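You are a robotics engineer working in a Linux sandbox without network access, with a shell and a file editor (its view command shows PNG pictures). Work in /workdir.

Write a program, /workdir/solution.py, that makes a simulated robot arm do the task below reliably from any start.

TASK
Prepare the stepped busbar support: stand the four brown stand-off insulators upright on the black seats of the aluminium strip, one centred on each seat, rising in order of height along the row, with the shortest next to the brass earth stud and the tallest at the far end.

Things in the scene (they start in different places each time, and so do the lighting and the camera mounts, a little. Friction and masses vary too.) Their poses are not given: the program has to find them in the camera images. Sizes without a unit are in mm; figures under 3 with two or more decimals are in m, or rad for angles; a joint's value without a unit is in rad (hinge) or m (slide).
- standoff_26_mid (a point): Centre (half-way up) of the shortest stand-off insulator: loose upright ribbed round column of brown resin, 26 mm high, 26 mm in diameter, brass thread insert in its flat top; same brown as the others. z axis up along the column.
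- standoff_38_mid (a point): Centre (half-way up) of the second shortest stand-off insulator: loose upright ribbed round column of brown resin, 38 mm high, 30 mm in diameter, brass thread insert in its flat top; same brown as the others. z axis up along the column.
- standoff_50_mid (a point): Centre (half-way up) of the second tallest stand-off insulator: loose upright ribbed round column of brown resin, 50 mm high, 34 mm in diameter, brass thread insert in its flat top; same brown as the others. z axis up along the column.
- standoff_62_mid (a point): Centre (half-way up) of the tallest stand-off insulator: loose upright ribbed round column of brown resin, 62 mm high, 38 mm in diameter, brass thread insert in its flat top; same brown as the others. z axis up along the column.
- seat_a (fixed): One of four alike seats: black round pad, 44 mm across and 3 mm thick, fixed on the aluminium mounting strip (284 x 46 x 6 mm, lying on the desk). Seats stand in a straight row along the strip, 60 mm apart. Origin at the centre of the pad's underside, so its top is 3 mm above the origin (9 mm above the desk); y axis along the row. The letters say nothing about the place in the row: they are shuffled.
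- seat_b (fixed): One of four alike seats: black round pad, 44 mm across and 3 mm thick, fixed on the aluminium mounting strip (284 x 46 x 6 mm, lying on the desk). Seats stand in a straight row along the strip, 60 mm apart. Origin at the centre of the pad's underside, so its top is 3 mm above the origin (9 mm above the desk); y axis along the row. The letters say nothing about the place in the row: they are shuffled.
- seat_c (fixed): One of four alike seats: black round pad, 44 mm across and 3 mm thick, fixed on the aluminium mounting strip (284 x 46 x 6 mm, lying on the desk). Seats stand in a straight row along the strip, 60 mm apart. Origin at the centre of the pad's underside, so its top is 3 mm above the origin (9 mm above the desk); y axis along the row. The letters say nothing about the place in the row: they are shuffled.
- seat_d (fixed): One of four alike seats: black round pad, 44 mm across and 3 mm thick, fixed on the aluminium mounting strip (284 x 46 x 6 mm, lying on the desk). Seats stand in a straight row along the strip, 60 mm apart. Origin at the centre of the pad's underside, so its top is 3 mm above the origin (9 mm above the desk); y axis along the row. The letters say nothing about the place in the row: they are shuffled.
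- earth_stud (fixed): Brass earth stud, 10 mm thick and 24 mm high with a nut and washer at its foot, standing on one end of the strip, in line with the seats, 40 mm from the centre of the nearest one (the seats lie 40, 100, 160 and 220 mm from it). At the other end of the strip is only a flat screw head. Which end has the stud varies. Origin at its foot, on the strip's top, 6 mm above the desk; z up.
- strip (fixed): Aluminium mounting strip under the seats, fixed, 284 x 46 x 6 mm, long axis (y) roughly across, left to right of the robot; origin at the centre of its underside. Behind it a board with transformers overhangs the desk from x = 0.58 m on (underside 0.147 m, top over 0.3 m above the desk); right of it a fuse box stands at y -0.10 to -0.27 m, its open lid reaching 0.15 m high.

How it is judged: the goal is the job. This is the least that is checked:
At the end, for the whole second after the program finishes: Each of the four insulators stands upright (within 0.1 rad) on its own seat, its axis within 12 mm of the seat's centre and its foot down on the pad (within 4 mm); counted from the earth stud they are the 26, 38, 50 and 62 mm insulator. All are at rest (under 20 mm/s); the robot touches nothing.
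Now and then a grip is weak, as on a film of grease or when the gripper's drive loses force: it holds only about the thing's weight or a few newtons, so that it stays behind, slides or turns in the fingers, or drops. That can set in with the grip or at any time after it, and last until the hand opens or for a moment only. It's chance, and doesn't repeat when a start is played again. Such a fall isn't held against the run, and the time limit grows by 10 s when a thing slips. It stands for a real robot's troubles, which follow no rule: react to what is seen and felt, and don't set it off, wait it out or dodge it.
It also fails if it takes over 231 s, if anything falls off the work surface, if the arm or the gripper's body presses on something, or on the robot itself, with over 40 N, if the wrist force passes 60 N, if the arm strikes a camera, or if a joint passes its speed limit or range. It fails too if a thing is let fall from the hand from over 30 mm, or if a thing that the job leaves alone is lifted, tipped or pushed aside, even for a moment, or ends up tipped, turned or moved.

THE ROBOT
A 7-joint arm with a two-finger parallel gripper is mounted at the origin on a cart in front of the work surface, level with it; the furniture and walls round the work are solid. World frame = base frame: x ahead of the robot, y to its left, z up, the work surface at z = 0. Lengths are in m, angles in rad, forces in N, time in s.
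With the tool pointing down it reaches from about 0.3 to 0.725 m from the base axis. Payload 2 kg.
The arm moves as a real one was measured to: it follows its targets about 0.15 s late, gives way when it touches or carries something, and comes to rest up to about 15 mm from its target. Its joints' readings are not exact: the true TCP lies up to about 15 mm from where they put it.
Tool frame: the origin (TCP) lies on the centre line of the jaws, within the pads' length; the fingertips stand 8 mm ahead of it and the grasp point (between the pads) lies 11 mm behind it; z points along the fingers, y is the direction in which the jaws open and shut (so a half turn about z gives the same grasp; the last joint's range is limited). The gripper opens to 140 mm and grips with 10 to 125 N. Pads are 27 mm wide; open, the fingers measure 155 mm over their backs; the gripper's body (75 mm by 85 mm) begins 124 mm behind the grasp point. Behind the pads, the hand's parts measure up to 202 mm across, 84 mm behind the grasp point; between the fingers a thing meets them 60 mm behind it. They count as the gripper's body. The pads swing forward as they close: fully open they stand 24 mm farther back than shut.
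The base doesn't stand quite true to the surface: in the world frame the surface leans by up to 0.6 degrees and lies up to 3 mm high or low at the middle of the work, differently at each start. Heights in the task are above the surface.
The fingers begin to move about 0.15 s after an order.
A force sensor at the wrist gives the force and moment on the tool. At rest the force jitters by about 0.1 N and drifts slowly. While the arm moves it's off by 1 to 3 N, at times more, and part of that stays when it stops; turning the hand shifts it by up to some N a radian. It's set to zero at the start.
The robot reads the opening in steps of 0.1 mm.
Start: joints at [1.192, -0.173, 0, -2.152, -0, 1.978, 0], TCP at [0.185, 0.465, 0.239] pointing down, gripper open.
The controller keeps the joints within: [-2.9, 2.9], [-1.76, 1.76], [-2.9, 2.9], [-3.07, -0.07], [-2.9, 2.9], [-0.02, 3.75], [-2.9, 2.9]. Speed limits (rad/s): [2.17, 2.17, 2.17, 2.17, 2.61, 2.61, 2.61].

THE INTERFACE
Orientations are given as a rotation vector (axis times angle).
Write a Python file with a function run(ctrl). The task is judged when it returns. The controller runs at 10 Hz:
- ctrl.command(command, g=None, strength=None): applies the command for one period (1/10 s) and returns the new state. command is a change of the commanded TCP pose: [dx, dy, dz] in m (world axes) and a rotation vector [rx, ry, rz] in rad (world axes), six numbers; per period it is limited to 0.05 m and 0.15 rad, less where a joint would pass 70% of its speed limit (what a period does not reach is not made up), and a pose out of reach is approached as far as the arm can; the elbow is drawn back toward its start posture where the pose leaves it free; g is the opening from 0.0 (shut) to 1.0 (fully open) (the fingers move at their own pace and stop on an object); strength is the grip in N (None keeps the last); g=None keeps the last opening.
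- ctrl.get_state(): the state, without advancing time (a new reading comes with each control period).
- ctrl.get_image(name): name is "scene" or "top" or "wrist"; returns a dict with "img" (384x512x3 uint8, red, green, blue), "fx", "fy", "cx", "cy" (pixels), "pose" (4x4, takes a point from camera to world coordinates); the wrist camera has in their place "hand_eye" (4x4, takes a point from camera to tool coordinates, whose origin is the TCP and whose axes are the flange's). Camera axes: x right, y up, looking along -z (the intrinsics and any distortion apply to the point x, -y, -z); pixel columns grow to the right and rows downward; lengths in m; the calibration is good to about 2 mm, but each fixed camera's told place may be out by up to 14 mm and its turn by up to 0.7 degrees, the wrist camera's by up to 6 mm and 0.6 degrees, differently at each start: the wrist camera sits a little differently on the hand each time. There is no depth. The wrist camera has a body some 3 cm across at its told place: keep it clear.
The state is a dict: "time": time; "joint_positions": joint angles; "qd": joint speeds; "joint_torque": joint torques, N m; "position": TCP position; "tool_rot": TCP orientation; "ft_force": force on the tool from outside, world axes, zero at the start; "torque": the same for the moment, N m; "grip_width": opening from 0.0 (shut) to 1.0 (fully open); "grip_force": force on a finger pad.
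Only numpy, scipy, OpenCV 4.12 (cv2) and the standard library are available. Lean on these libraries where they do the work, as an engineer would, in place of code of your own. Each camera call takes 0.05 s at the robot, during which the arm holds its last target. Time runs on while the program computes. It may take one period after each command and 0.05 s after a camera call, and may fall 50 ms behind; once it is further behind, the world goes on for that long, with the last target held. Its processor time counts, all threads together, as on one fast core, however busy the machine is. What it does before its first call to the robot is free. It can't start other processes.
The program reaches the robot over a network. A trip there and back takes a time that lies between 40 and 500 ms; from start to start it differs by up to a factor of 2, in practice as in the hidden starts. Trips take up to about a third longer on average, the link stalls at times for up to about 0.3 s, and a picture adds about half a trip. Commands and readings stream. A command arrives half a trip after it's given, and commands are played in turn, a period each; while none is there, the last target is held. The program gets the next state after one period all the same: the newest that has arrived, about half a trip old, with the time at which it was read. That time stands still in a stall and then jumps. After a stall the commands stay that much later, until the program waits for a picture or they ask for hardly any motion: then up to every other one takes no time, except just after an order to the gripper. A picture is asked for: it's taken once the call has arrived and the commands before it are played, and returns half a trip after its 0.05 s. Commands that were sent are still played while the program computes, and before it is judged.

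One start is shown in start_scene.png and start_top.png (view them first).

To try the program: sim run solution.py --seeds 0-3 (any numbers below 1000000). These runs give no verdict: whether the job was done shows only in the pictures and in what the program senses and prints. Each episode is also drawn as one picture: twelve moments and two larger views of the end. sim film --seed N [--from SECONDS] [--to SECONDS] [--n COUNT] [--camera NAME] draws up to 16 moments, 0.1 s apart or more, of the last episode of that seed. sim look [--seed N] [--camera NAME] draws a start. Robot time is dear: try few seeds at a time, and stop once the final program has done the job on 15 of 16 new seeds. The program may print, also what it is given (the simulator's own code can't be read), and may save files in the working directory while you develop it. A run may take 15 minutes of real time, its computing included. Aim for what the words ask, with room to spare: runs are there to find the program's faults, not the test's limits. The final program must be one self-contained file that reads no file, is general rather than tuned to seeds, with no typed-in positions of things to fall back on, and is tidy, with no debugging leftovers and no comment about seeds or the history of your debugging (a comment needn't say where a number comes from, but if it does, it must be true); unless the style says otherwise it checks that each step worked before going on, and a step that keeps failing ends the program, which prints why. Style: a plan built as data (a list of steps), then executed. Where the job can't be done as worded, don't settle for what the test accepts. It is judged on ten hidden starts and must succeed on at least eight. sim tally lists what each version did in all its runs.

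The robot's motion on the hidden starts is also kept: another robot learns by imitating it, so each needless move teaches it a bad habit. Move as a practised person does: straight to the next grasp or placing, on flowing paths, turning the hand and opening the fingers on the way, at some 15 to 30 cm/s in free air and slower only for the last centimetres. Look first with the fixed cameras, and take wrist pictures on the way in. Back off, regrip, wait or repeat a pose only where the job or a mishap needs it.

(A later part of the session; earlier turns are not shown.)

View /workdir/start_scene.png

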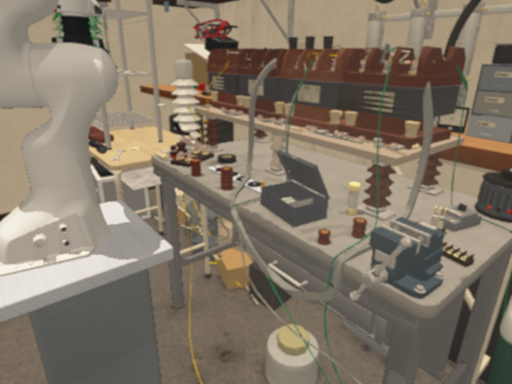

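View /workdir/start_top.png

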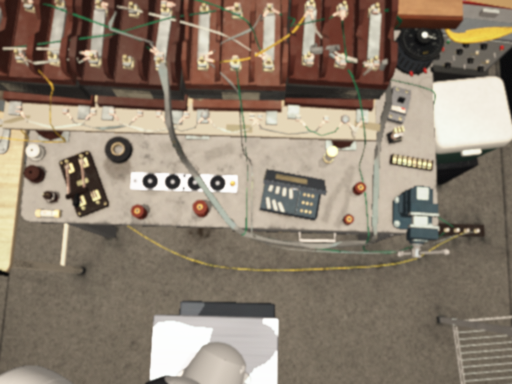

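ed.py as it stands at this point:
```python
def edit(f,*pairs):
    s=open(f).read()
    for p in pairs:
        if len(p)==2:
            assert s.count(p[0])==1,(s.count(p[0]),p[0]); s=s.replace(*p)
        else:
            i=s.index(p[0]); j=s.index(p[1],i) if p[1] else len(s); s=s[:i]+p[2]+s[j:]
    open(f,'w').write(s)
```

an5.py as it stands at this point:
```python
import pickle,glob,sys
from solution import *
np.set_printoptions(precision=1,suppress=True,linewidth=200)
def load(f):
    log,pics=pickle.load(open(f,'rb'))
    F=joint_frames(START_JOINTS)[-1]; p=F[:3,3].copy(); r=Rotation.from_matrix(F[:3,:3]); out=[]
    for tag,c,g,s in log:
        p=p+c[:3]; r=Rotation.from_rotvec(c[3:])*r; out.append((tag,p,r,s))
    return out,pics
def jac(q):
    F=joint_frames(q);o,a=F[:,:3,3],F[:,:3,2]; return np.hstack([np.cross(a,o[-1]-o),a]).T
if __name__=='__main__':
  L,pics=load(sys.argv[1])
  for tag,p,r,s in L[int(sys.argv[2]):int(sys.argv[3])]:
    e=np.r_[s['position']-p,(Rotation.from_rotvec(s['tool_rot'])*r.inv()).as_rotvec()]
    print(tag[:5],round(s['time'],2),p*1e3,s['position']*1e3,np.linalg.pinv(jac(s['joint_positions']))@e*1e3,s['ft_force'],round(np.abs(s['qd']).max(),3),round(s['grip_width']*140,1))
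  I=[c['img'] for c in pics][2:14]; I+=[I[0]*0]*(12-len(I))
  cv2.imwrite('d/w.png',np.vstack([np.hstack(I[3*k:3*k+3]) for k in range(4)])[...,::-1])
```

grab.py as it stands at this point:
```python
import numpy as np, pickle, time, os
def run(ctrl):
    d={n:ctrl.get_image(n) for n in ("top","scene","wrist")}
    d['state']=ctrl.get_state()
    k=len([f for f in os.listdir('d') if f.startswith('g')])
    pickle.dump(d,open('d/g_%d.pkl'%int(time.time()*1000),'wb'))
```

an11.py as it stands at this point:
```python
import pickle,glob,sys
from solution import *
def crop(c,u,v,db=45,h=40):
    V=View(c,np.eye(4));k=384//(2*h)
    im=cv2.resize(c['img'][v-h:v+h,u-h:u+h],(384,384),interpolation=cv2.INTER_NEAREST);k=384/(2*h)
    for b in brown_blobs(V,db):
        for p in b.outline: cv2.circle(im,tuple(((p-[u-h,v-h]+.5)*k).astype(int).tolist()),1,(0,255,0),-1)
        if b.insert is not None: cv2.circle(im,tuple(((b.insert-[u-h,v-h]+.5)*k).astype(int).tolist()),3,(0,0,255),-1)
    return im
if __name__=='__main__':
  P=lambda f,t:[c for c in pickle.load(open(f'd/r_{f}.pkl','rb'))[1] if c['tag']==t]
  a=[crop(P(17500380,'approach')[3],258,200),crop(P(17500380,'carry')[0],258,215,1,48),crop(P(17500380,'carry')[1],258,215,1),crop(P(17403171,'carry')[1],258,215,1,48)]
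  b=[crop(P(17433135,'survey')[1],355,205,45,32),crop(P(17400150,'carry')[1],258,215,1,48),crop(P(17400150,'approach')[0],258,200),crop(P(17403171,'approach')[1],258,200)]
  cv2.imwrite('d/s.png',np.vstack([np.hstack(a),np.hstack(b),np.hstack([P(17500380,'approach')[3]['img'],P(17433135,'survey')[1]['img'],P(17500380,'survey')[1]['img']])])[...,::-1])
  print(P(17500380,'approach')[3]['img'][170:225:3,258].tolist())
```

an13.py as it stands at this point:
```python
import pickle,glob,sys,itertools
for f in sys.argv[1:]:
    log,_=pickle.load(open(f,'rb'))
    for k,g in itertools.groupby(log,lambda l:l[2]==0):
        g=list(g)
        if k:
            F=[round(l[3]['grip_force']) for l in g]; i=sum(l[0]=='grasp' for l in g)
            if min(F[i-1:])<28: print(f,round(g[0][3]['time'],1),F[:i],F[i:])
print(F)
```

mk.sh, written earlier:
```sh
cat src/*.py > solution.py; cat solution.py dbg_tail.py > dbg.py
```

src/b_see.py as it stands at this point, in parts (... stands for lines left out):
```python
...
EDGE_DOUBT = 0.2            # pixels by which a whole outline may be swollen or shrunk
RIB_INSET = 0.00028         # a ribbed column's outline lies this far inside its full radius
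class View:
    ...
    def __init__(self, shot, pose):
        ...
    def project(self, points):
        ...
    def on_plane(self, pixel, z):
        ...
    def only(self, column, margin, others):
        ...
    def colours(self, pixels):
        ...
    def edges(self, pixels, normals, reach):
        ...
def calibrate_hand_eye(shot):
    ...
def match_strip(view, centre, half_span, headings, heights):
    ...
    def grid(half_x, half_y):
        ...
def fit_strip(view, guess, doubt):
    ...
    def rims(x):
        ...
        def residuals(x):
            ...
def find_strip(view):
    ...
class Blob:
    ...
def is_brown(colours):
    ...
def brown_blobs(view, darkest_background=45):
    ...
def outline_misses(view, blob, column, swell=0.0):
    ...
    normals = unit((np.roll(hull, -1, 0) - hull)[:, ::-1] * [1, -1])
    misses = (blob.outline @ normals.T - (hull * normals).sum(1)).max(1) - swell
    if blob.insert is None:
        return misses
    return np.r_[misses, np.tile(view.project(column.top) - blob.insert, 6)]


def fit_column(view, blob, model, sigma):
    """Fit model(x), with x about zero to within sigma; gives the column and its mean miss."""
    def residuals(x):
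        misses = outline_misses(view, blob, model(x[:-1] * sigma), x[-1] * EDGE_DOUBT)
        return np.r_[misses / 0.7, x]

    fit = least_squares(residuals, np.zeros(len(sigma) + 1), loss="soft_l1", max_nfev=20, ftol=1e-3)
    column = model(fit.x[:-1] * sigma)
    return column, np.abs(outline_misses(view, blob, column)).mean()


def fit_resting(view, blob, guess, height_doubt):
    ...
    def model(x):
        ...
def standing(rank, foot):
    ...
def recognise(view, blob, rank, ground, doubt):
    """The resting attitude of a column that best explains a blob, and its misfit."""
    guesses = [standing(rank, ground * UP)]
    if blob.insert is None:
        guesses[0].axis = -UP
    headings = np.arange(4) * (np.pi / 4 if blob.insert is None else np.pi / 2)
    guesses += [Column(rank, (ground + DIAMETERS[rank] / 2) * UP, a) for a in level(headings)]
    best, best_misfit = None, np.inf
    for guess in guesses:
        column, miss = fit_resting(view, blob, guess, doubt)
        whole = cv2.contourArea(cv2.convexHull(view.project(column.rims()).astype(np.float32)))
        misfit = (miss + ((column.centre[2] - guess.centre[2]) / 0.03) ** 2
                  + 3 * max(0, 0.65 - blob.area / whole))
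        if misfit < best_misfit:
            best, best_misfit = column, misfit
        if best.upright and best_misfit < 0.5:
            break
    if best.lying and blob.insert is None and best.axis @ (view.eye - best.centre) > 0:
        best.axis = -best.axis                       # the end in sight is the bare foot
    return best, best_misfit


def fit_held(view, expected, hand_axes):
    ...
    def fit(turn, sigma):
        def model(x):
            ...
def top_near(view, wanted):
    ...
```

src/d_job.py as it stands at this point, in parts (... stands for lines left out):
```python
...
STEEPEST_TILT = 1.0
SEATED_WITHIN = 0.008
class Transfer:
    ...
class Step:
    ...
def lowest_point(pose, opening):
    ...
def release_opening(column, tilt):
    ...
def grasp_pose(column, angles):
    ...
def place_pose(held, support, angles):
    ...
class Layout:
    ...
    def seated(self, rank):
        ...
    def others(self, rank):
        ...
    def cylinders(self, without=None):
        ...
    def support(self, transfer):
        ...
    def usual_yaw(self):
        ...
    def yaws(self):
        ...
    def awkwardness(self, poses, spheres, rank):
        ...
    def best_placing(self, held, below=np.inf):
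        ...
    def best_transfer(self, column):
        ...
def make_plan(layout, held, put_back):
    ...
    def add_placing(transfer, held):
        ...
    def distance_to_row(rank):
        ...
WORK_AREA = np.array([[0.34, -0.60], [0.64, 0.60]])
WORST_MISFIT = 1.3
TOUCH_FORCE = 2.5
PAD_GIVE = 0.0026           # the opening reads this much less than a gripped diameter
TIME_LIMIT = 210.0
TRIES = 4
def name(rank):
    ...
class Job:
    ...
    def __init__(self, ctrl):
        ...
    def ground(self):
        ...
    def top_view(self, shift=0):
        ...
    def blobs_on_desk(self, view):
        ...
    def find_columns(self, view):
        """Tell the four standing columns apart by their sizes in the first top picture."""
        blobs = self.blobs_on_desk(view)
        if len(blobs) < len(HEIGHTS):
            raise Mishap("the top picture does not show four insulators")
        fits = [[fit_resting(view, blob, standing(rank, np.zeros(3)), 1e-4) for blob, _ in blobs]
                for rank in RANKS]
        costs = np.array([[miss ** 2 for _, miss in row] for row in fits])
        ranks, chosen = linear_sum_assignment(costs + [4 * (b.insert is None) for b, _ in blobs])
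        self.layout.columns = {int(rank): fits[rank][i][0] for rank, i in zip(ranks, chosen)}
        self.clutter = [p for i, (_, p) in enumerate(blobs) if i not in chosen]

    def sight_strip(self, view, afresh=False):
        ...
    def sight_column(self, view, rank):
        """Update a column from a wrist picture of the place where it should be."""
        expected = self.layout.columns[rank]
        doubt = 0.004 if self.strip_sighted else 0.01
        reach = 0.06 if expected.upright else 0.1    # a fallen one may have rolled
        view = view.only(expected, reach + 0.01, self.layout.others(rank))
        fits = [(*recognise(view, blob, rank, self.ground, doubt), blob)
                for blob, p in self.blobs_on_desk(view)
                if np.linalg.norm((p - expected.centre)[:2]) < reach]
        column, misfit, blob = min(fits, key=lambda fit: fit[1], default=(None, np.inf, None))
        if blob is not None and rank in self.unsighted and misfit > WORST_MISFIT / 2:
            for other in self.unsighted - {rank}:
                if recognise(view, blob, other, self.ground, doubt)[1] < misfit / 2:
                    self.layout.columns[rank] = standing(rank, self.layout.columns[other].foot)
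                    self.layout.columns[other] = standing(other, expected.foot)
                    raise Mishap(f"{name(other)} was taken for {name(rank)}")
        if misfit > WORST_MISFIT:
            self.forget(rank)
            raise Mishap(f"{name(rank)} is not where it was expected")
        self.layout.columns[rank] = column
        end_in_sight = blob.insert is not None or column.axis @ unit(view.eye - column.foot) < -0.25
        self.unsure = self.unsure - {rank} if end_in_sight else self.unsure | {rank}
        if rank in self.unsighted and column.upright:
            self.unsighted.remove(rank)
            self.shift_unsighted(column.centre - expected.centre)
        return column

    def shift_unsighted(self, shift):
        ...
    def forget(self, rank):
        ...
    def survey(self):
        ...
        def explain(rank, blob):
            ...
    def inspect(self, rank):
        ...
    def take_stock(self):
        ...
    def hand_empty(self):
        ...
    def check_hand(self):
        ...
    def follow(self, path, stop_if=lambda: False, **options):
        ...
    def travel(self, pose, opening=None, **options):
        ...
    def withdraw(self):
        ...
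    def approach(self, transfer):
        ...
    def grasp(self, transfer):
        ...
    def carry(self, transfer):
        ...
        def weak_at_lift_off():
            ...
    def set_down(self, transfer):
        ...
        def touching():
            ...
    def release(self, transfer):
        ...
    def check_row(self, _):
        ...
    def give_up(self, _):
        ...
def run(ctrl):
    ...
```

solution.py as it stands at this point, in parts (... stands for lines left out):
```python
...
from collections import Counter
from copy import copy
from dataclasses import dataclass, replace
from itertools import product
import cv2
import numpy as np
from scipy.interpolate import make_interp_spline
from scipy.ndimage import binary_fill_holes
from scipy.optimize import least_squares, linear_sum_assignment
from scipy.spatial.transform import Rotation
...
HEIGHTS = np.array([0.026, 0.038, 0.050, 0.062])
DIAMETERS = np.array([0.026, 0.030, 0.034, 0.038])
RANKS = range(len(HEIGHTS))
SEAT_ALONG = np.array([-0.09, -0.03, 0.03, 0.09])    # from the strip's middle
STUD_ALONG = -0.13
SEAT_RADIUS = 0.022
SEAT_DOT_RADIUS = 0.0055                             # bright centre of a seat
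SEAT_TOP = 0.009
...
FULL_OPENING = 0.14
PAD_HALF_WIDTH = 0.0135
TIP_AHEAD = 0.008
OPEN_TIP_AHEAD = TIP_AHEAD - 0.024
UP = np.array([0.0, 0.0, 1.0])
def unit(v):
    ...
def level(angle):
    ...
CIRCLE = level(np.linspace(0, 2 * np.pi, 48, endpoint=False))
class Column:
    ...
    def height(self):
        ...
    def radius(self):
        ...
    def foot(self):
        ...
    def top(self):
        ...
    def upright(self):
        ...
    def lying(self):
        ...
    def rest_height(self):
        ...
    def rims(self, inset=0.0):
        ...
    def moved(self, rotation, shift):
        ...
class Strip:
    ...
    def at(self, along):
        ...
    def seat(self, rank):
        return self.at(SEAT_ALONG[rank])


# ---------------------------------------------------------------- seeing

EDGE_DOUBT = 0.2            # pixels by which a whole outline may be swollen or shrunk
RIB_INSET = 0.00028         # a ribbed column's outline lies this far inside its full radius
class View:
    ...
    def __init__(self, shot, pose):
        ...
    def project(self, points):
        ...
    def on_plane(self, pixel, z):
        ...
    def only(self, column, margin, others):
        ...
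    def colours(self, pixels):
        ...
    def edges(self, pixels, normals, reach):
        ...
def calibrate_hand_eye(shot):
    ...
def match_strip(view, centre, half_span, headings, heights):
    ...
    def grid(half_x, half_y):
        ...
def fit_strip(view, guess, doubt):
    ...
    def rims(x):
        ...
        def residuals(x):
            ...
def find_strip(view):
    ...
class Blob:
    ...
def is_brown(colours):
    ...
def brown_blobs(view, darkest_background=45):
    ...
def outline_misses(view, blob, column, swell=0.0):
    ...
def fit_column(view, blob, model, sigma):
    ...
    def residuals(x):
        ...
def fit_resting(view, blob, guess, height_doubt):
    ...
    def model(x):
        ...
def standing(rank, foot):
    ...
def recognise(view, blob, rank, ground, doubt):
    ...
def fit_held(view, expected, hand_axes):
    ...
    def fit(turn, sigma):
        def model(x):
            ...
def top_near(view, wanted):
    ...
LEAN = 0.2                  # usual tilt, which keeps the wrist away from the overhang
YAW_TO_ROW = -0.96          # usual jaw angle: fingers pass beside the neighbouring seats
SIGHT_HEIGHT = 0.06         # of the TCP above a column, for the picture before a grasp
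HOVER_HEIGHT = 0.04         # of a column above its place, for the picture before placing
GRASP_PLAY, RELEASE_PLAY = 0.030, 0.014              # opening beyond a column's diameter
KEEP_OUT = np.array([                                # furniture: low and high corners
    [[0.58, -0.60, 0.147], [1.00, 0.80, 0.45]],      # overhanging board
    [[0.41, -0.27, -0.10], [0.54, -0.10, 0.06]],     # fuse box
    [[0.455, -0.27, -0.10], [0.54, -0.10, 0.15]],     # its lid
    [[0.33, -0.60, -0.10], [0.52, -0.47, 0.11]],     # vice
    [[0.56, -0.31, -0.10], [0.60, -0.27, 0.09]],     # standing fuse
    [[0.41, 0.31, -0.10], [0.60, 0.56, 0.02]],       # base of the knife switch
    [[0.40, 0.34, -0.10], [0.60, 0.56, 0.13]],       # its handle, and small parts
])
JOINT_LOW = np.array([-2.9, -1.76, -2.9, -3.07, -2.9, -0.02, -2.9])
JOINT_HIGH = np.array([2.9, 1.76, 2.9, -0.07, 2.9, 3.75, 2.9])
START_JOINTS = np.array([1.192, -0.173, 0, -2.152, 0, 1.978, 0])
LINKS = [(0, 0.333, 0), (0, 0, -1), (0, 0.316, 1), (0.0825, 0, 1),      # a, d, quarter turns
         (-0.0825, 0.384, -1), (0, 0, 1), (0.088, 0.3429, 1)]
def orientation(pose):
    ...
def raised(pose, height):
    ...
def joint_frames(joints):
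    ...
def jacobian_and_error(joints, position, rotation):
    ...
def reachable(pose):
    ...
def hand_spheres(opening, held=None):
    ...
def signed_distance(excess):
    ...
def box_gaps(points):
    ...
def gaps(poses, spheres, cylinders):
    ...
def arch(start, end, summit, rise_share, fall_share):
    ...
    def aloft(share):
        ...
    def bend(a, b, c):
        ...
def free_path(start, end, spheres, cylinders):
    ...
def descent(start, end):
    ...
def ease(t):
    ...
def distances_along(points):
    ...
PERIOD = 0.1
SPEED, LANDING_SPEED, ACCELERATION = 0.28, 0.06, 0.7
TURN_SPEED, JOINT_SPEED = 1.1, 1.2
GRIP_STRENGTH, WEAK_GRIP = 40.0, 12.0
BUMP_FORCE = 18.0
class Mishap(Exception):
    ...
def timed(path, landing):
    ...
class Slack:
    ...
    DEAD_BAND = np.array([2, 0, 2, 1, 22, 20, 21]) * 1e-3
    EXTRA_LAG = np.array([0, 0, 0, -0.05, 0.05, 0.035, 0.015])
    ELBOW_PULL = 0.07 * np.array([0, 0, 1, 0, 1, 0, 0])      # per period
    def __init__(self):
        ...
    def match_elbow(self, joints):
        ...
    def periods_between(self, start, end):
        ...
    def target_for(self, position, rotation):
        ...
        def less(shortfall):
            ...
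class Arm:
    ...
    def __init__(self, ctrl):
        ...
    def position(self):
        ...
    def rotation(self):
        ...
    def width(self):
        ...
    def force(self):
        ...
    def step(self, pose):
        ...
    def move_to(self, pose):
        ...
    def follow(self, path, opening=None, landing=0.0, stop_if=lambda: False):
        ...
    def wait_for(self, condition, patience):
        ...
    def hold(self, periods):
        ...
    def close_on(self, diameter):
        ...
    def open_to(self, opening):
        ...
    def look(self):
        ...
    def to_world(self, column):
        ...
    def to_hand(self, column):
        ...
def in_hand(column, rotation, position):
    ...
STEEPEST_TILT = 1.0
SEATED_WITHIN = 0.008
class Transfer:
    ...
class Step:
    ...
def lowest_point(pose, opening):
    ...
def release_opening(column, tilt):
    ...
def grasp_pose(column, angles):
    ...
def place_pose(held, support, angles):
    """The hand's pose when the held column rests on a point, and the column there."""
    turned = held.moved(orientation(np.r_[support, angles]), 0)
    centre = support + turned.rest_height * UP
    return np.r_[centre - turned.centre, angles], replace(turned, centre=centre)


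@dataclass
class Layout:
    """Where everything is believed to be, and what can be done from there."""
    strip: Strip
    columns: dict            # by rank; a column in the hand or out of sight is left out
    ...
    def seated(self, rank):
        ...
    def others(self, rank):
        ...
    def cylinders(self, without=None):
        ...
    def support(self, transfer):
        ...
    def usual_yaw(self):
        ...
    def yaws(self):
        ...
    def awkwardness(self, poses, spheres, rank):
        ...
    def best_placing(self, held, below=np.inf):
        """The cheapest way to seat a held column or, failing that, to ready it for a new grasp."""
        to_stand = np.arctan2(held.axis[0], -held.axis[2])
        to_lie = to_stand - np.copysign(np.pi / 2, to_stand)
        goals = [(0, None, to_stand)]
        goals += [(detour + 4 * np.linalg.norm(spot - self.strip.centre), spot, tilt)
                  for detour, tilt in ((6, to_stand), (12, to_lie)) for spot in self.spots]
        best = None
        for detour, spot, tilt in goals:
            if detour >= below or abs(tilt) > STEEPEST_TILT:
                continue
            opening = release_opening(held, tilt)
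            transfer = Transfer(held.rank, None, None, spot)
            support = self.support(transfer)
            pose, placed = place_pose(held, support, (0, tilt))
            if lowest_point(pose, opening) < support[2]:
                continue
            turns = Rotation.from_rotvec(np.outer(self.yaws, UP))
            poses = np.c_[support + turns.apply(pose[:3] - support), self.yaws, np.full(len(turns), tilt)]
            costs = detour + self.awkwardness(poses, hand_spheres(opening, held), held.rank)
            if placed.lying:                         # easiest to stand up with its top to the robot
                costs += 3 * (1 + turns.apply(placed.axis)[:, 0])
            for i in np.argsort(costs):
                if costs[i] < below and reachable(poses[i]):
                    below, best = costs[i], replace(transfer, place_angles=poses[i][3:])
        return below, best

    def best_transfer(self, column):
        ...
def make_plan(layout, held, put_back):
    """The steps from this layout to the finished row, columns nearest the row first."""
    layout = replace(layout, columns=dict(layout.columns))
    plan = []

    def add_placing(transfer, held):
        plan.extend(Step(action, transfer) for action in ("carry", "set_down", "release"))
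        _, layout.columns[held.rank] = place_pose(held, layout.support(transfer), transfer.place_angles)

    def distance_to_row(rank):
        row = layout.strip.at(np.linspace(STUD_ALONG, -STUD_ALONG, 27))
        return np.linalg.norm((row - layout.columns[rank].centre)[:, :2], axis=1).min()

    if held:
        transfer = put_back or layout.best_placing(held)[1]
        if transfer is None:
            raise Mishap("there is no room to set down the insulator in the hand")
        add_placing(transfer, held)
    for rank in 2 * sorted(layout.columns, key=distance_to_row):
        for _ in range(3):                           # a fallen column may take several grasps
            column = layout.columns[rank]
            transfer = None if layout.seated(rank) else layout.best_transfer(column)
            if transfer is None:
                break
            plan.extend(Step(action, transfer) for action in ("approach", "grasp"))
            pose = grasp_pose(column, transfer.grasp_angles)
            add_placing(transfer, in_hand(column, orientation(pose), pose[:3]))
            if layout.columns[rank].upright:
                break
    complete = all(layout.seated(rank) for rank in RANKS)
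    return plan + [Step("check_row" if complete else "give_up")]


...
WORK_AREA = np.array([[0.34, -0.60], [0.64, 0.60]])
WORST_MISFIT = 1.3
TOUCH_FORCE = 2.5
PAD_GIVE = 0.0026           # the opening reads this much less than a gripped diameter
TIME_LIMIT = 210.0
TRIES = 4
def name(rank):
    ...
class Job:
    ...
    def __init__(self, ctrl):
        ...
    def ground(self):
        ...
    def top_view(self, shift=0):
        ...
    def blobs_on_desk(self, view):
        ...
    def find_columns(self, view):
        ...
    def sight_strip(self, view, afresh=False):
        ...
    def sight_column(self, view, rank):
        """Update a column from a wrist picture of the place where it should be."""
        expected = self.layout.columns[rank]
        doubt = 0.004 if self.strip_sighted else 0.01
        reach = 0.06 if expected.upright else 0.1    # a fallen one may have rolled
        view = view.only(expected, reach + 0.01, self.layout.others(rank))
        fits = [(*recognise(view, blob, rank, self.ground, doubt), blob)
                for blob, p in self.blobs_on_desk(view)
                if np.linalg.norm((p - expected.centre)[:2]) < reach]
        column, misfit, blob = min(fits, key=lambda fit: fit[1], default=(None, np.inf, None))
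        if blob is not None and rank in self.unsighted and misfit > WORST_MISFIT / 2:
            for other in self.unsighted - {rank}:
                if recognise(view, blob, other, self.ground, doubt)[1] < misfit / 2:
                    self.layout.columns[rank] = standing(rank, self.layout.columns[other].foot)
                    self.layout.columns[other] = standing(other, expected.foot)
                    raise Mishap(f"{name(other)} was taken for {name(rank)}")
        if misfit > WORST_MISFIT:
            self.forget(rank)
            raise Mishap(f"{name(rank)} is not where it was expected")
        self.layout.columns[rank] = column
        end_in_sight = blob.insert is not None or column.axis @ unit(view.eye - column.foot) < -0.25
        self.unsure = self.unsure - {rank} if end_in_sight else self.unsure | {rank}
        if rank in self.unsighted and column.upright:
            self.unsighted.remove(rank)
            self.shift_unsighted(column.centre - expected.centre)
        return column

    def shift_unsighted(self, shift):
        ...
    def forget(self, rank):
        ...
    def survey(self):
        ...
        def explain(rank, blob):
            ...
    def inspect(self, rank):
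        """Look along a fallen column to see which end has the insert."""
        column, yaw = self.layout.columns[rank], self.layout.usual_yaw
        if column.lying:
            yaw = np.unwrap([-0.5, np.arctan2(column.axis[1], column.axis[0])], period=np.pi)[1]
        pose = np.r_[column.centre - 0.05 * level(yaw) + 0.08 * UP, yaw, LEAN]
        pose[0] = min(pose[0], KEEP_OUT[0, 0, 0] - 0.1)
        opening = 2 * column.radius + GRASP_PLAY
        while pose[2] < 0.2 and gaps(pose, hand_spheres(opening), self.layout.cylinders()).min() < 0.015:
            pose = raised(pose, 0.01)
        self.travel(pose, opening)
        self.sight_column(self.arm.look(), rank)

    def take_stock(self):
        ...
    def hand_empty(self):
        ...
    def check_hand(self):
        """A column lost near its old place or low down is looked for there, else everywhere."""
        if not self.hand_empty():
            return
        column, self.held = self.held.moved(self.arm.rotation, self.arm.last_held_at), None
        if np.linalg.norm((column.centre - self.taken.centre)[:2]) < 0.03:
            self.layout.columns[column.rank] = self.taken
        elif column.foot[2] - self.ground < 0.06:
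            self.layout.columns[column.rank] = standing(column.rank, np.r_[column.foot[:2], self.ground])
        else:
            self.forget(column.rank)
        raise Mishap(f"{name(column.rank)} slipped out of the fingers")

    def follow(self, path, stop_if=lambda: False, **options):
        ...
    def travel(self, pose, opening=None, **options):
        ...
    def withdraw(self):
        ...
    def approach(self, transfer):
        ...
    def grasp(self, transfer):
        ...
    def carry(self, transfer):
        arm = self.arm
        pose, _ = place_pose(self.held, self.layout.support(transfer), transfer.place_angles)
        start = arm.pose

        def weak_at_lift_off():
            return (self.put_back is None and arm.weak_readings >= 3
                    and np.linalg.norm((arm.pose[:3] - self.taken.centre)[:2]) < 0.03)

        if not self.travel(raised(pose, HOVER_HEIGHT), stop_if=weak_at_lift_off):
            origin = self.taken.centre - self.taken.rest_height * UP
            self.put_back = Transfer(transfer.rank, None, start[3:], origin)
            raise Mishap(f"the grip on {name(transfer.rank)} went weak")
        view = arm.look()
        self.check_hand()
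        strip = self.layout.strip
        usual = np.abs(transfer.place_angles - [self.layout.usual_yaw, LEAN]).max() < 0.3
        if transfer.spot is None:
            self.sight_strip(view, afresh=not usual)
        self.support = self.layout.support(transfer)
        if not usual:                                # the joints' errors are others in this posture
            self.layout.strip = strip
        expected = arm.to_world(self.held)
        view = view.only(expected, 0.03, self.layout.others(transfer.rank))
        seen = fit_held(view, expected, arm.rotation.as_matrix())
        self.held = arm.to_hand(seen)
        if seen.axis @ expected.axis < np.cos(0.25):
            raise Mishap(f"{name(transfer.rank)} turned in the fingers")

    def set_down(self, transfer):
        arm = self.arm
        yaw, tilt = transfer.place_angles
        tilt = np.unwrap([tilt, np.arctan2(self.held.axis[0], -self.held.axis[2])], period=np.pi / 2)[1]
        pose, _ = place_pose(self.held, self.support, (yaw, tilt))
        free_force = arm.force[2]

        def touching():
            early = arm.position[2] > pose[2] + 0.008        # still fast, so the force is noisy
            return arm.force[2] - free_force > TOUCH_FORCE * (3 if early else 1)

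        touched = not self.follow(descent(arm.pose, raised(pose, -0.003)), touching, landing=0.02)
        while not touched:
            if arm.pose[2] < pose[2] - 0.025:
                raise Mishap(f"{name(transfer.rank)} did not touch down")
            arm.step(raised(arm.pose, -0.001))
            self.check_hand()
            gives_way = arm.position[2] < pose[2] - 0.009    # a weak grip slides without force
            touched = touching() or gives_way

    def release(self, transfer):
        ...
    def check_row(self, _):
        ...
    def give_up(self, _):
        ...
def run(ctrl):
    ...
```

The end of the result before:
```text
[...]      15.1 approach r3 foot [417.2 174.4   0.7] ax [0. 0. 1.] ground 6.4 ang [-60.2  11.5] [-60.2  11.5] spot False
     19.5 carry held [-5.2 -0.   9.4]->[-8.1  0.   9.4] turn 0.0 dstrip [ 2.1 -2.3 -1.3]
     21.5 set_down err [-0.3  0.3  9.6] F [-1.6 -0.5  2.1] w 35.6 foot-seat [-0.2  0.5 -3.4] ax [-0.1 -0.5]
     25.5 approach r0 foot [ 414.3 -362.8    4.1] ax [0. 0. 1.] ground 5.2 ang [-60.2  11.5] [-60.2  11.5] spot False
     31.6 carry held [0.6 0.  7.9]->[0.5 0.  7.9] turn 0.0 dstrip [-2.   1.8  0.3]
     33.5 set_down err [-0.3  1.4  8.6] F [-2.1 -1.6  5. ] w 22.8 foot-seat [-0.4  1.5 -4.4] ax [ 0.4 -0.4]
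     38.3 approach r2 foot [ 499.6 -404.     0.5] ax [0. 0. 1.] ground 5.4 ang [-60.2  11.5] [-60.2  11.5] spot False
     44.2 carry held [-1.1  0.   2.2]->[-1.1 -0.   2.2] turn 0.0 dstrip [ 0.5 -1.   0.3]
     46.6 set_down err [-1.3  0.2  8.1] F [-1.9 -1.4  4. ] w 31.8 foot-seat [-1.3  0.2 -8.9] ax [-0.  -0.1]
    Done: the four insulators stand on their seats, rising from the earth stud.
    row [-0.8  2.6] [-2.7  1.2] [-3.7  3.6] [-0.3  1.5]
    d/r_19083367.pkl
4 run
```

```bash
cd /workdir; python3 - <<'E'
from ed import edit
edit('src/d_job.py',
("            gives_way = arm.position[2] < pose[2] - 0.009    # a weak grip slides without force\n            touched = touching() or gives_way\n",
 "            sliding = arm.weak_readings > 0 and arm.position[2] < pose[2] - 0.008\n            touched = touching() or sliding          # a weak grip passes on too little force\n"),
("raised(pose, -0.003)), touching","raised(pose, -0.004)), touching"),
("            poses = np.c_[support + turns.apply(pose[:3] - support), self.yaws, np.full(len(turns), tilt)]\n","            positions = support + turns.apply(pose[:3] - support)\n            poses = np.c_[positions, self.yaws, np.full(len(turns), tilt)]\n"),
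("        while pose[2] < 0.2 and gaps(pose, hand_spheres(opening), self.layout.cylinders()).min() < 0.015:\n","        spheres, cylinders = hand_spheres(opening), self.layout.cylinders()\n        while pose[2] < 0.2 and gaps(pose, spheres, cylinders).min() < 0.015:\n"),
("            self.layout.columns[column.rank] = standing(column.rank, np.r_[column.foot[:2], self.ground])\n","            below = np.r_[column.foot[:2], self.ground]\n            self.layout.columns[column.rank] = standing(column.rank, below)\n"),
("    def distance_to_row(rank):","    if held:",""),
("    for rank in 2 * sorted(layout.columns, key=distance_to_row):\n","    order = sorted(layout.columns, key=lambda rank: layout.strip.distance(layout.columns[rank].centre))\n    for rank in 2 * order:                           # the first round may free a hemmed-in column\n"),
("        doubt = 0.004 if self.strip_sighted else 0.01\n","        ground = self.ground + SEAT_TOP * (self.layout.strip.distance(expected.centre) < SEAT_RADIUS)\n        doubt = 0.004 if self.strip_sighted else 0.01\n"),
("rank, self.ground, doubt), blob)","rank, ground, doubt), blob)"),("other, self.ground, doubt)","other, ground, doubt)"),
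("# the joints' errors are others in this posture","# joint errors differ in an unusual posture"),
("columns: dict            # by rank; a column in the hand or out of sight is left out","columns: dict            # by rank; a column that is in the hand or lost is left out"))
edit('src/a_head.py',("        return self.at(SEAT_ALONG[rank])\n",'''        return self.at(SEAT_ALONG[rank])

    def distance(self, point):
        """Horizontal distance of a point from the strip's centre line."""
        along = np.clip((point - self.centre) @ level(self.heading), STUD_ALONG, -STUD_ALONG)
        return np.linalg.norm((point - self.at(along))[:2])
'''))
E
sh mk.sh; wc -l src/*; grep -E "^\s*(def|class) " solution.py | sort | uniq -d
cat > an16.py <<'E'
from an5 import *
for f in sys.argv[1:]:
    L,pics=load(f);G=[]
    for t,p,r,s in L:
        y,pi,_=Rotation.from_rotvec(s['tool_rot']).as_euler('ZYX'); G.append(gaps(np.r_[s['position'],y,-pi],hand_spheres(s['grip_width']*.14),[])[0])
    P=np.array([l[3]['position'] for l in L]);T=np.array([l[3]['time'] for l in L]);v=np.linalg.norm(P[2:]-P[:-2],axis=1)/np.maximum(T[2:]-T[:-2],.05)
    print(np.min(G,0)*1e3,'v',np.percentile(v,[50,75,95,100])*100,'len',round(distances_along(P)[-1],2),'zmax',round(P[60:,2].max(),3),'qd',max(np.abs(c['s']['qd'][[1,3,5]]).max() for c in pics).round(3))
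im=np.full((700,1400,3),255,np.uint8)
for p in P:
    cv2.circle(im,(int(720-p[1]*1500),int(380-p[2]*1500)),2,(200,0,0),-1);cv2.circle(im,(int(720-p[1]*1500),int(1200-p[0]*1500)),2,(0,0,200),-1)
cv2.imwrite('d/s.png',im)
E
python3 an16.py d/r_190*
```

View /workdir/d/s.png

```text
  114 src/a_head.py
  290 src/b_see.py
  358 src/c_move.py
  499 src/d_job.py
 1261 total
    def __init__(self, ctrl):
[10.3 53.8 17.1 45.1 43.4 75.3 65.8] v [ 4.8 23.  28.9 31.4] len 4.51 zmax 0.223 qd 0.002
[29.4 54.3 16.9 15.6 61.3 55.8 50.3] v [ 5.1 23.  29.  32. ] len 4.58 zmax 0.207 qd 0.002
[12.2 49.5 20.7 33.8 46.6 74.8 65.6] v [ 4.2 22.  28.8 31.2] len 4.5 zmax 0.212 qd 0.003
[29.4 42.5 15.3 47.3 39.5 55.5 48.9] v [ 3.9 18.9 28.9 31. ] len 4.3 zmax 0.206 qd 0.002
```

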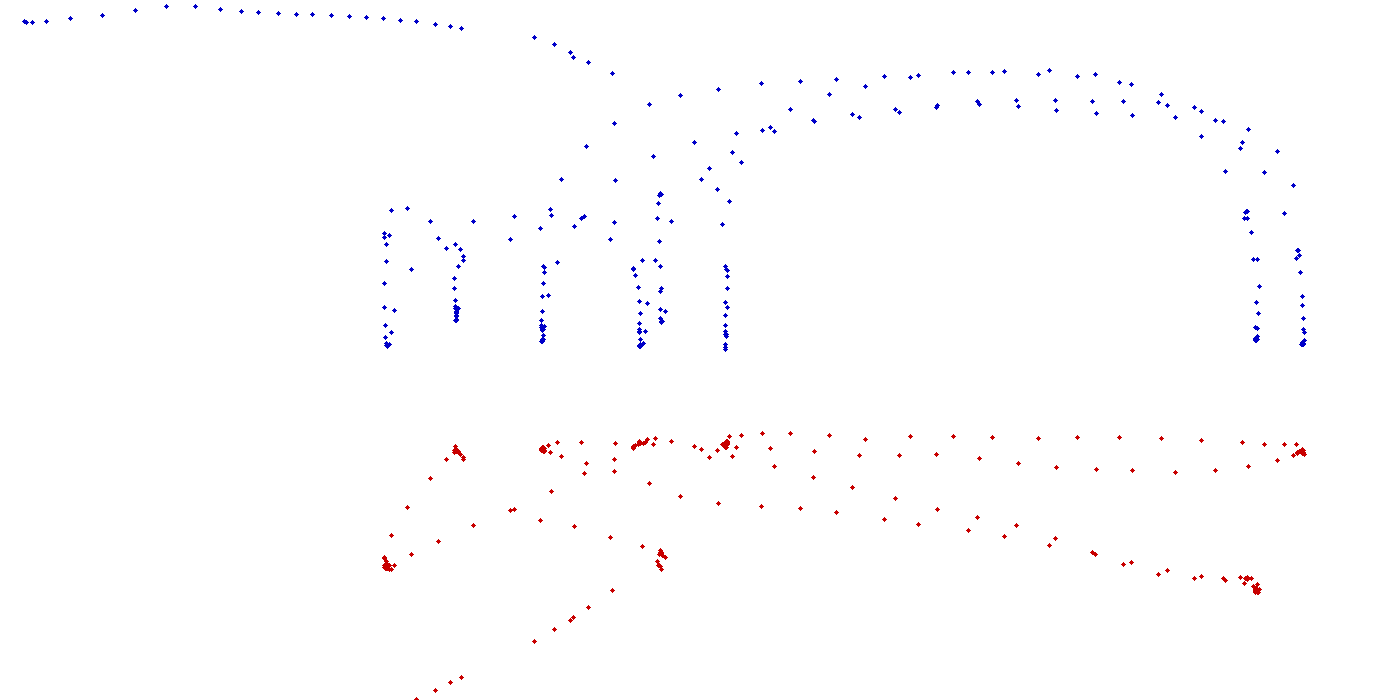

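```bash
cd /workdir; sim run solution.py --seeds 1000-1007
```

```text
seed 1000: ran (51.73 s, 0.38 s of it while the program computed)
  peaks (forces smoothed over 0.04 s; joint_speed as a share of its limit): {'wrist_N': 12.92, 'joint_speed': 0.33}
  printed:
    Done: the four insulators stand on their seats, rising from the earth stud.
seed 1001: ran (52.88 s, 0.39 s of it while the program computed)
  peaks (forces smoothed over 0.04 s; joint_speed as a share of its limit): {'wrist_N': 10.94, 'joint_speed': 0.33}
  printed:
    Done: the four insulators stand on their seats, rising from the earth stud.
seed 1002: ran (53.58 s, 0.5 s of it while the program computed)
  peaks (forces smoothed over 0.04 s; joint_speed as a share of its limit): {'wrist_N': 10.65, 'joint_speed': 0.32}
  printed:
    Done: the four insulators stand on their seats, rising from the earth stud.
seed 1003: ran (50.22 s, 0.49 s of it while the program computed)
  peaks (forces smoothed over 0.04 s; joint_speed as a share of its limit): {'wrist_N': 8.01, 'joint_speed': 0.33}
  printed:
    Done: the four insulators stand on their seats, rising from the earth stud.
seed 1004: ran (56.39 s, 0.46 s of it while the program computed)
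  peaks (forces smoothed over 0.04 s; joint_speed as a share of its limit): {'wrist_N': 11.52, 'joint_speed': 0.31}
  printed:
    Planning again: the grip on the 38 mm insulator went weak.
    Planning again: the 38 mm insulator slipped out of the fingers.
    Done: the four insulators stand on their seats, rising from the earth stud.
seed 1005: ran (56.52 s, 0.53 s of it while the program computed)
  peaks (forces smoothed over 0.04 s; joint_speed as a share of its limit): {'wrist_N': 14.18, 'joint_speed': 0.32}
  printed:
    Planning again: the grip on the 50 mm insulator went weak.
    Planning again: the 50 mm insulator slipped out of the fingers.
    Planning again: the grip on the 50 mm insulator went weak.
    Planning again: the 50 mm insulator slipped out of the fingers.
    Done: the four insulators stand on their seats, rising from the earth stud.
seed 1006: ran (52.87 s, 0.49 s of it while the program computed)
  peaks (forces smoothed over 0.04 s; joint_speed as a share of its limit): {'wrist_N': 10.69, 'joint_speed': 0.31}
  printed:
    Planning again: the grip on the 50 mm insulator went weak.
    Planning again: the 50 mm insulator slipped out of the fingers.
    Done: the four insulators stand on their seats, rising from the earth stud.
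seed 1007: ran (65.83 s, 0.95 s of it while the program computed)
  peaks (forces smoothed over 0.04 s; joint_speed as a share of its limit): {'wrist_N': 8.71, 'joint_speed': 0.31}
  printed:
    Planning again: the 26 mm insulator was taken for the 50 mm insulator.
    Planning again: the 38 mm insulator was taken for the 26 mm insulator.
    Planning again: the grip on the 38 mm insulator went weak.
    Planning again: the 26 mm insulator was taken for the 50 mm insulator.
    Done: the four insulators stand on their seats, rising from the earth stud.
seed 1000 drawn, picture: /workdir/pics/film_49_1000.png
seed 1001 drawn, picture: /workdir/pics/film_49_1001.png
seed 1002 drawn, picture: /workdir/pics/film_49_1002.png
seed 1003 drawn, picture: /workdir/pics/film_49_1003.png
seed 1004 drawn, picture: /workdir/pics/film_49_1004.png
seed 1005 drawn, picture: /workdir/pics/film_49_1005.png
seed 1006 drawn, picture: /workdir/pics/film_49_1006.png
seed 1007 drawn, picture: /workdir/pics/film_49_1007.png
8 run
```

```bash
cd /workdir; sim run grab.py --seeds 1007 >/dev/null; python3 - <<'E'
import pickle,glob
from solution import *
from an11 import crop
np.set_printoptions(precision=2,suppress=True)
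c=pickle.load(open(sorted(glob.glob('d/g_*'))[-1],'rb'))['top'];v=View(c,c['pose']);I=[]
for b in brown_blobs(v):
    p=v.on_plane(b.middle,.02)
    if .34<p[0]<.64 and abs(p[1])<.6:
        print(p,b.area,b.insert is not None,np.array([fit_resting(v,b,standing(k,np.zeros(3)),1e-4)[1] for k in range(4)])); I.append(crop(c,*b.middle.astype(int),45,16))
I=(I+[I[0]*0]*4)[:4]
cv2.imwrite('d/s.png',np.vstack([np.hstack(I),cv2.resize(c['img'][110:260],None,fx=3,fy=3)])[...,::-1])
cv2.imwrite('d/w.png',np.vstack([np.hstack([cv2.imread(f'pics/film_49_{1000+4*r+k}.png')[675:1025,150:500] for k in range(4)]) for r in range(2)]))
E
sim film --seed 1005 --from 5 --to 50 --n 16 --camera wrist
```

View /workdir/d/s.png

View /workdir/d/w.png

```text
[0.4  0.24 0.02] 67.5 True [0.25 0.64 1.36 2.01]
[ 0.41 -0.36  0.02] 171.5 True [1.97 1.32 0.86 0.73]
[0.41 0.03 0.02] 100.5 True [1.11 0.42 0.5  1.18]
[0.45 0.37 0.02] 62.0 False [1.38 1.56 1.43 1.32]
[ 0.49 -0.4   0.02] 126.5 True [1.09 0.79 0.89 1.42]
[0.49 0.49 0.02] 204.5 False [3.43 2.13 0.89 0.87]
[0.6  0.46 0.02] 80.5 False [1.39 1.36 1.95 2.89]
[ 0.61 -0.33  0.02] 58.5 False [1.76 1.9  2.12 2.41]
picture: /workdir/pics/part_1_1005.png
```

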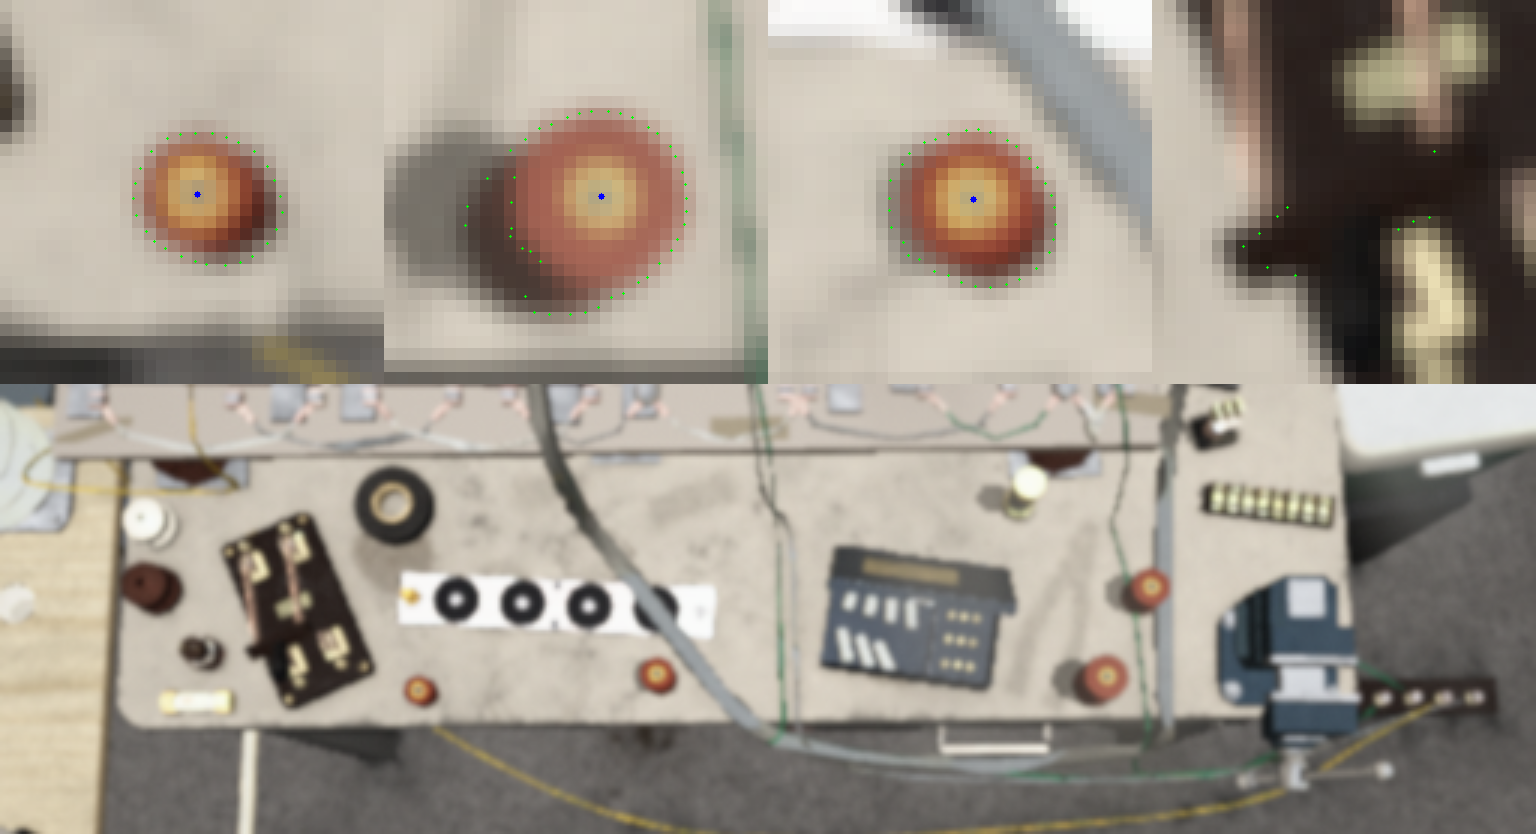

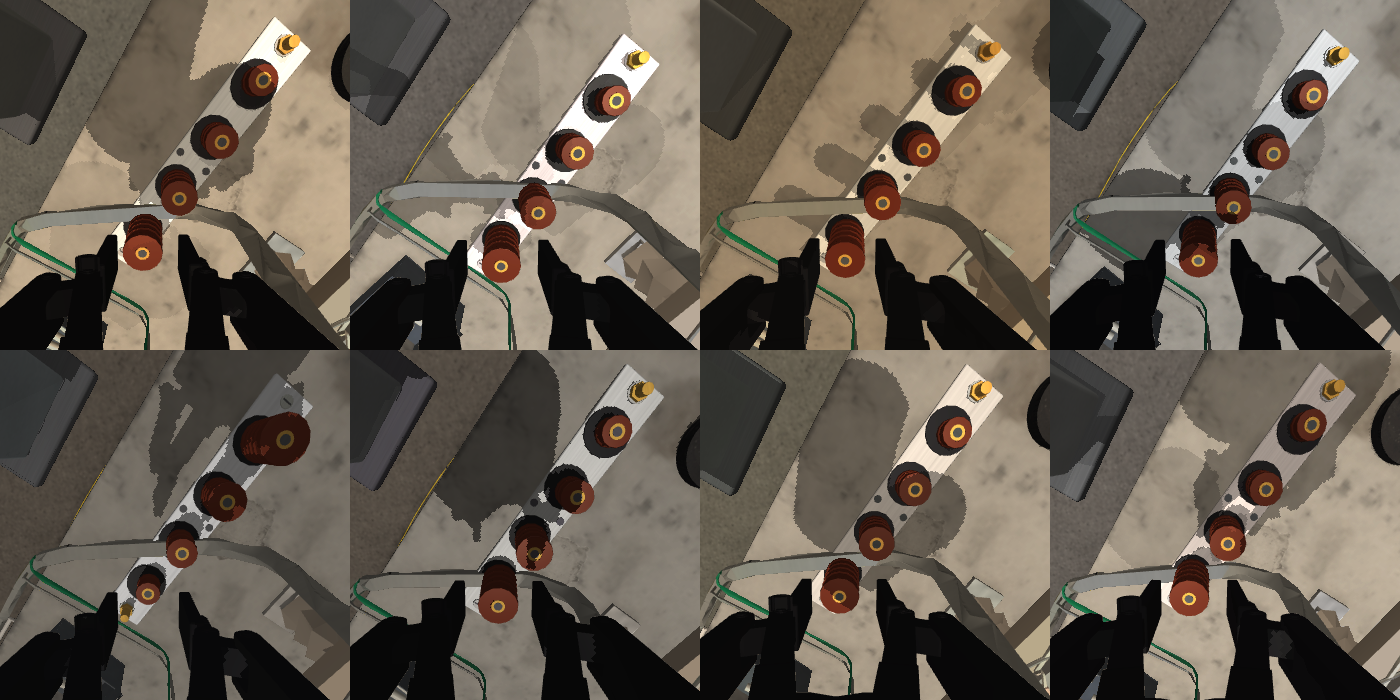

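```bash
cd /workdir; python3 - <<'E'
from ed import edit
edit('src/b_see.py',
("        whole = cv2.contourArea(","        if misfit < best_misfit",'''        misfit = (miss + ((column.centre[2] - guess.centre[2]) / 0.03) ** 2
                  + 3 * max(0, 0.65 - coverage(view, blob, column)))
'''),
("def fit_column(",'''def coverage(view, blob, column):
    """A blob's area as a share of the area that the column would cover."""
    return blob.area / cv2.contourArea(cv2.convexHull(view.project(column.rims()).astype(np.float32)))


def fit_column('''))
edit('src/d_job.py',
("        costs = np.array([[miss ** 2","        self.layout.columns = {",'''        costs = [[miss ** 2 + 10 * np.log(coverage(view, blob, column)) ** 2 + 6 * (blob.insert is None)
                  for (column, miss), (blob, _) in zip(row, blobs)] for row in fits]
        ranks, chosen = linear_sum_assignment(costs)
'''),
("            for other in self.unsighted - {rank}:","        if misfit > WORST_MISFIT:",'''            best_misfit, other = min((recognise(view, blob, other, ground, doubt)[1], other)
                                     for other in self.unsighted)
            if best_misfit < misfit / 2:
                self.layout.columns[rank] = standing(rank, self.layout.columns[other].foot)
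                self.layout.columns[other] = standing(other, expected.foot)
                raise Mishap(f"{name(other)} was taken for {name(rank)}")
'''))
E
sh mk.sh; python3 - <<'E'
import pickle,glob,itertools
from solution import *
tops=[pickle.load(open(f,'rb'))['top'] for f in sorted(glob.glob('d/g_*'))]+[pickle.load(open(f,'rb'))[1][0] for f in sorted(glob.glob('d/r_1[89]*'))]
for c in tops:
    v=View(c,c['pose']);B=[b for b in brown_blobs(v) if .34<(p:=v.on_plane(b.middle,.02))[0]<.64 and abs(p[1])<.6]
    F=[[fit_resting(v,b,standing(k,np.zeros(3)),1e-4) for b in B] for k in range(4)]
    C=np.array([[m**2+10*np.log(coverage(v,b,k))**2+6*(b.insert is None) for (k,m),b in zip(r,B)] for r in F])
    S=sorted((C[range(4),p].sum(),p) for p in itertools.permutations(range(len(B)),4))
    print([int(B[i].area) for i in S[0][1]],all(B[i].insert is not None for i in S[0][1]),round(S[1][0]-S[0][0],1),end=' | ')
E
echo; sim run dbg.py --seeds 1004-1007 | grep -v "approach r\|grasp err\|carry held\|set_down err\|drawn"; python3 an13.py $(ls -t d/r_* | head -4) | cut -c1-200
```

```text
[71, 115, 157, 175] True 2.6 | [66, 95, 154, 205] True 3.1 | [66, 112, 152, 209] True 3.1 | [66, 90, 147, 216] True 3.2 | [63, 103, 142, 215] True 2.5 | [63, 100, 156, 206] True 2.9 | [65, 103, 155, 181] True 3.0 | [69, 105, 142, 204] True 2.6 | [69, 103, 150, 182] True 3.0 | [68, 106, 159, 180] True 3.3 | [71, 101, 145, 180] True 3.1 | [79, 116, 140, 228] True 3.1 | [67, 100, 126, 171] True 0.2 | [68, 106, 159, 180] True 3.3 | [71, 101, 145, 180] True 3.1 | [61, 109, 146, 180] True 2.9 | [79, 116, 140, 228] True 3.1 | [61, 109, 146, 180] True 2.9 | [67, 105, 146, 172] True 2.8 | [79, 116, 140, 228] True 3.1 | [81, 112, 151, 226] True 2.7 | [112, 99, 153, 197] False 2.2 | [43, 104, 147, 182] True 0.3 | [66, 99, 155, 211] True 3.1 | [69, 86, 118, 228] True 0.9 | [75, 101, 153, 202] True 3.0 | [47, 109, 144, 185] True 0.6 | 
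seed 1004: ran (56.93 s, 0.53 s of it while the program computed)
  peaks (forces smoothed over 0.04 s; joint_speed as a share of its limit): {'wrist_N': 10.95, 'joint_speed': 0.31}
  printed:
    Planning again: the grip on the 38 mm insulator went weak.
    Planning again: the 38 mm insulator slipped out of the fingers.
    Done: the four insulators stand on their seats, rising from the earth stud.
    row [1.  0.6] [ 0.1 -0.3] [-0.7  0.9] [1.3 2. ]
    d/r_19878311.pkl
seed 1005: ran (46.86 s, 0.54 s of it while the program computed)
  peaks (forces smoothed over 0.04 s; joint_speed as a share of its limit): {'wrist_N': 14.15, 'joint_speed': 0.32}
  printed:
    Done: the four insulators stand on their seats, rising from the earth stud.
    row [-0.1  0.9] [ 5. -1.] [ 1.7 -2.7] [ 2.1 -1.2]
    d/r_19840885.pkl
seed 1006: ran (47.78 s, 0.5 s of it while the program computed)
  peaks (forces smoothed over 0.04 s; joint_speed as a share of its limit): {'wrist_N': 9.22, 'joint_speed': 0.31}
  printed:
    Done: the four insulators stand on their seats, rising from the earth stud.
    row [ 1.6 -0.8] [-0.7 -0.4] [-0.3  0.1] [-0.9 -1. ]
    d/r_19845201.pkl
seed 1007: ran (59.1 s, 0.53 s of it while the program computed)
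  peaks (forces smoothed over 0.04 s; joint_speed as a share of its limit): {'wrist_N': 21.6, 'joint_speed': 0.31}
  printed:
    Planning again: the grip on the 26 mm insulator went weak.
    Done: the four insulators stand on their seats, rising from the earth stud.
    row [1.5 3. ] [-1.4 -1.3] [-1.  1.] [-1.7 -0.4]
    d/r_19871576.pkl
4 run
d/r_19878311.pkl 40.0 [0, 0, 0, 0, 0, 13, 39] [39, 17, 4, 4, 4, 4, 4, 4, 3, 3, 0, 0, 0, 0, 0, 0, 0, 0]
d/r_19878311.pkl 45.1 [0, 0, 0, 0, 0, 13, 39] [39, 13, 12, 12, 12, 12, 12, 12, 12, 12, 12, 12, 12, 12, 12, 12, 12, 12, 12, 12, 12, 12, 12, 12, 12, 12, 12, 12, 12, 12, 12, 12, 12, 12, 12, 12, 12, 12, 1
d/r_19871576.pkl 16.4 [0, 0, 0, 0, 0, 23, 39] [39, 7, 4, 4, 4, 4, 4, 4, 4, 4, 4, 4, 4, 4, 4, 4, 4, 4, 4, 4, 4, 4, 4, 4, 4, 4, 4, 4, 4, 4, 5, 5, 5, 5, 5, 5, 4]
d/r_19845201.pkl 15.6 [0, 0, 0, 0, 13, 39] [39, 39, 39, 39, 39, 15, 11, 11, 11, 11, 11, 11, 11, 11, 11, 11, 11, 11, 11, 11, 11, 11, 11, 11, 11, 11, 11, 39, 40]
[0, 0, 0, 0, 28, 39, 39, 39, 40, 40, 40, 39, 39, 39, 39, 39, 39, 39, 39, 39, 39, 39, 39, 39, 39, 39, 39, 39, 39, 39, 39, 39, 39, 39, 39, 39, 39, 39, 39, 39, 39, 39, 39, 39, 39, 39, 39, 39, 39, 39, 41]
```

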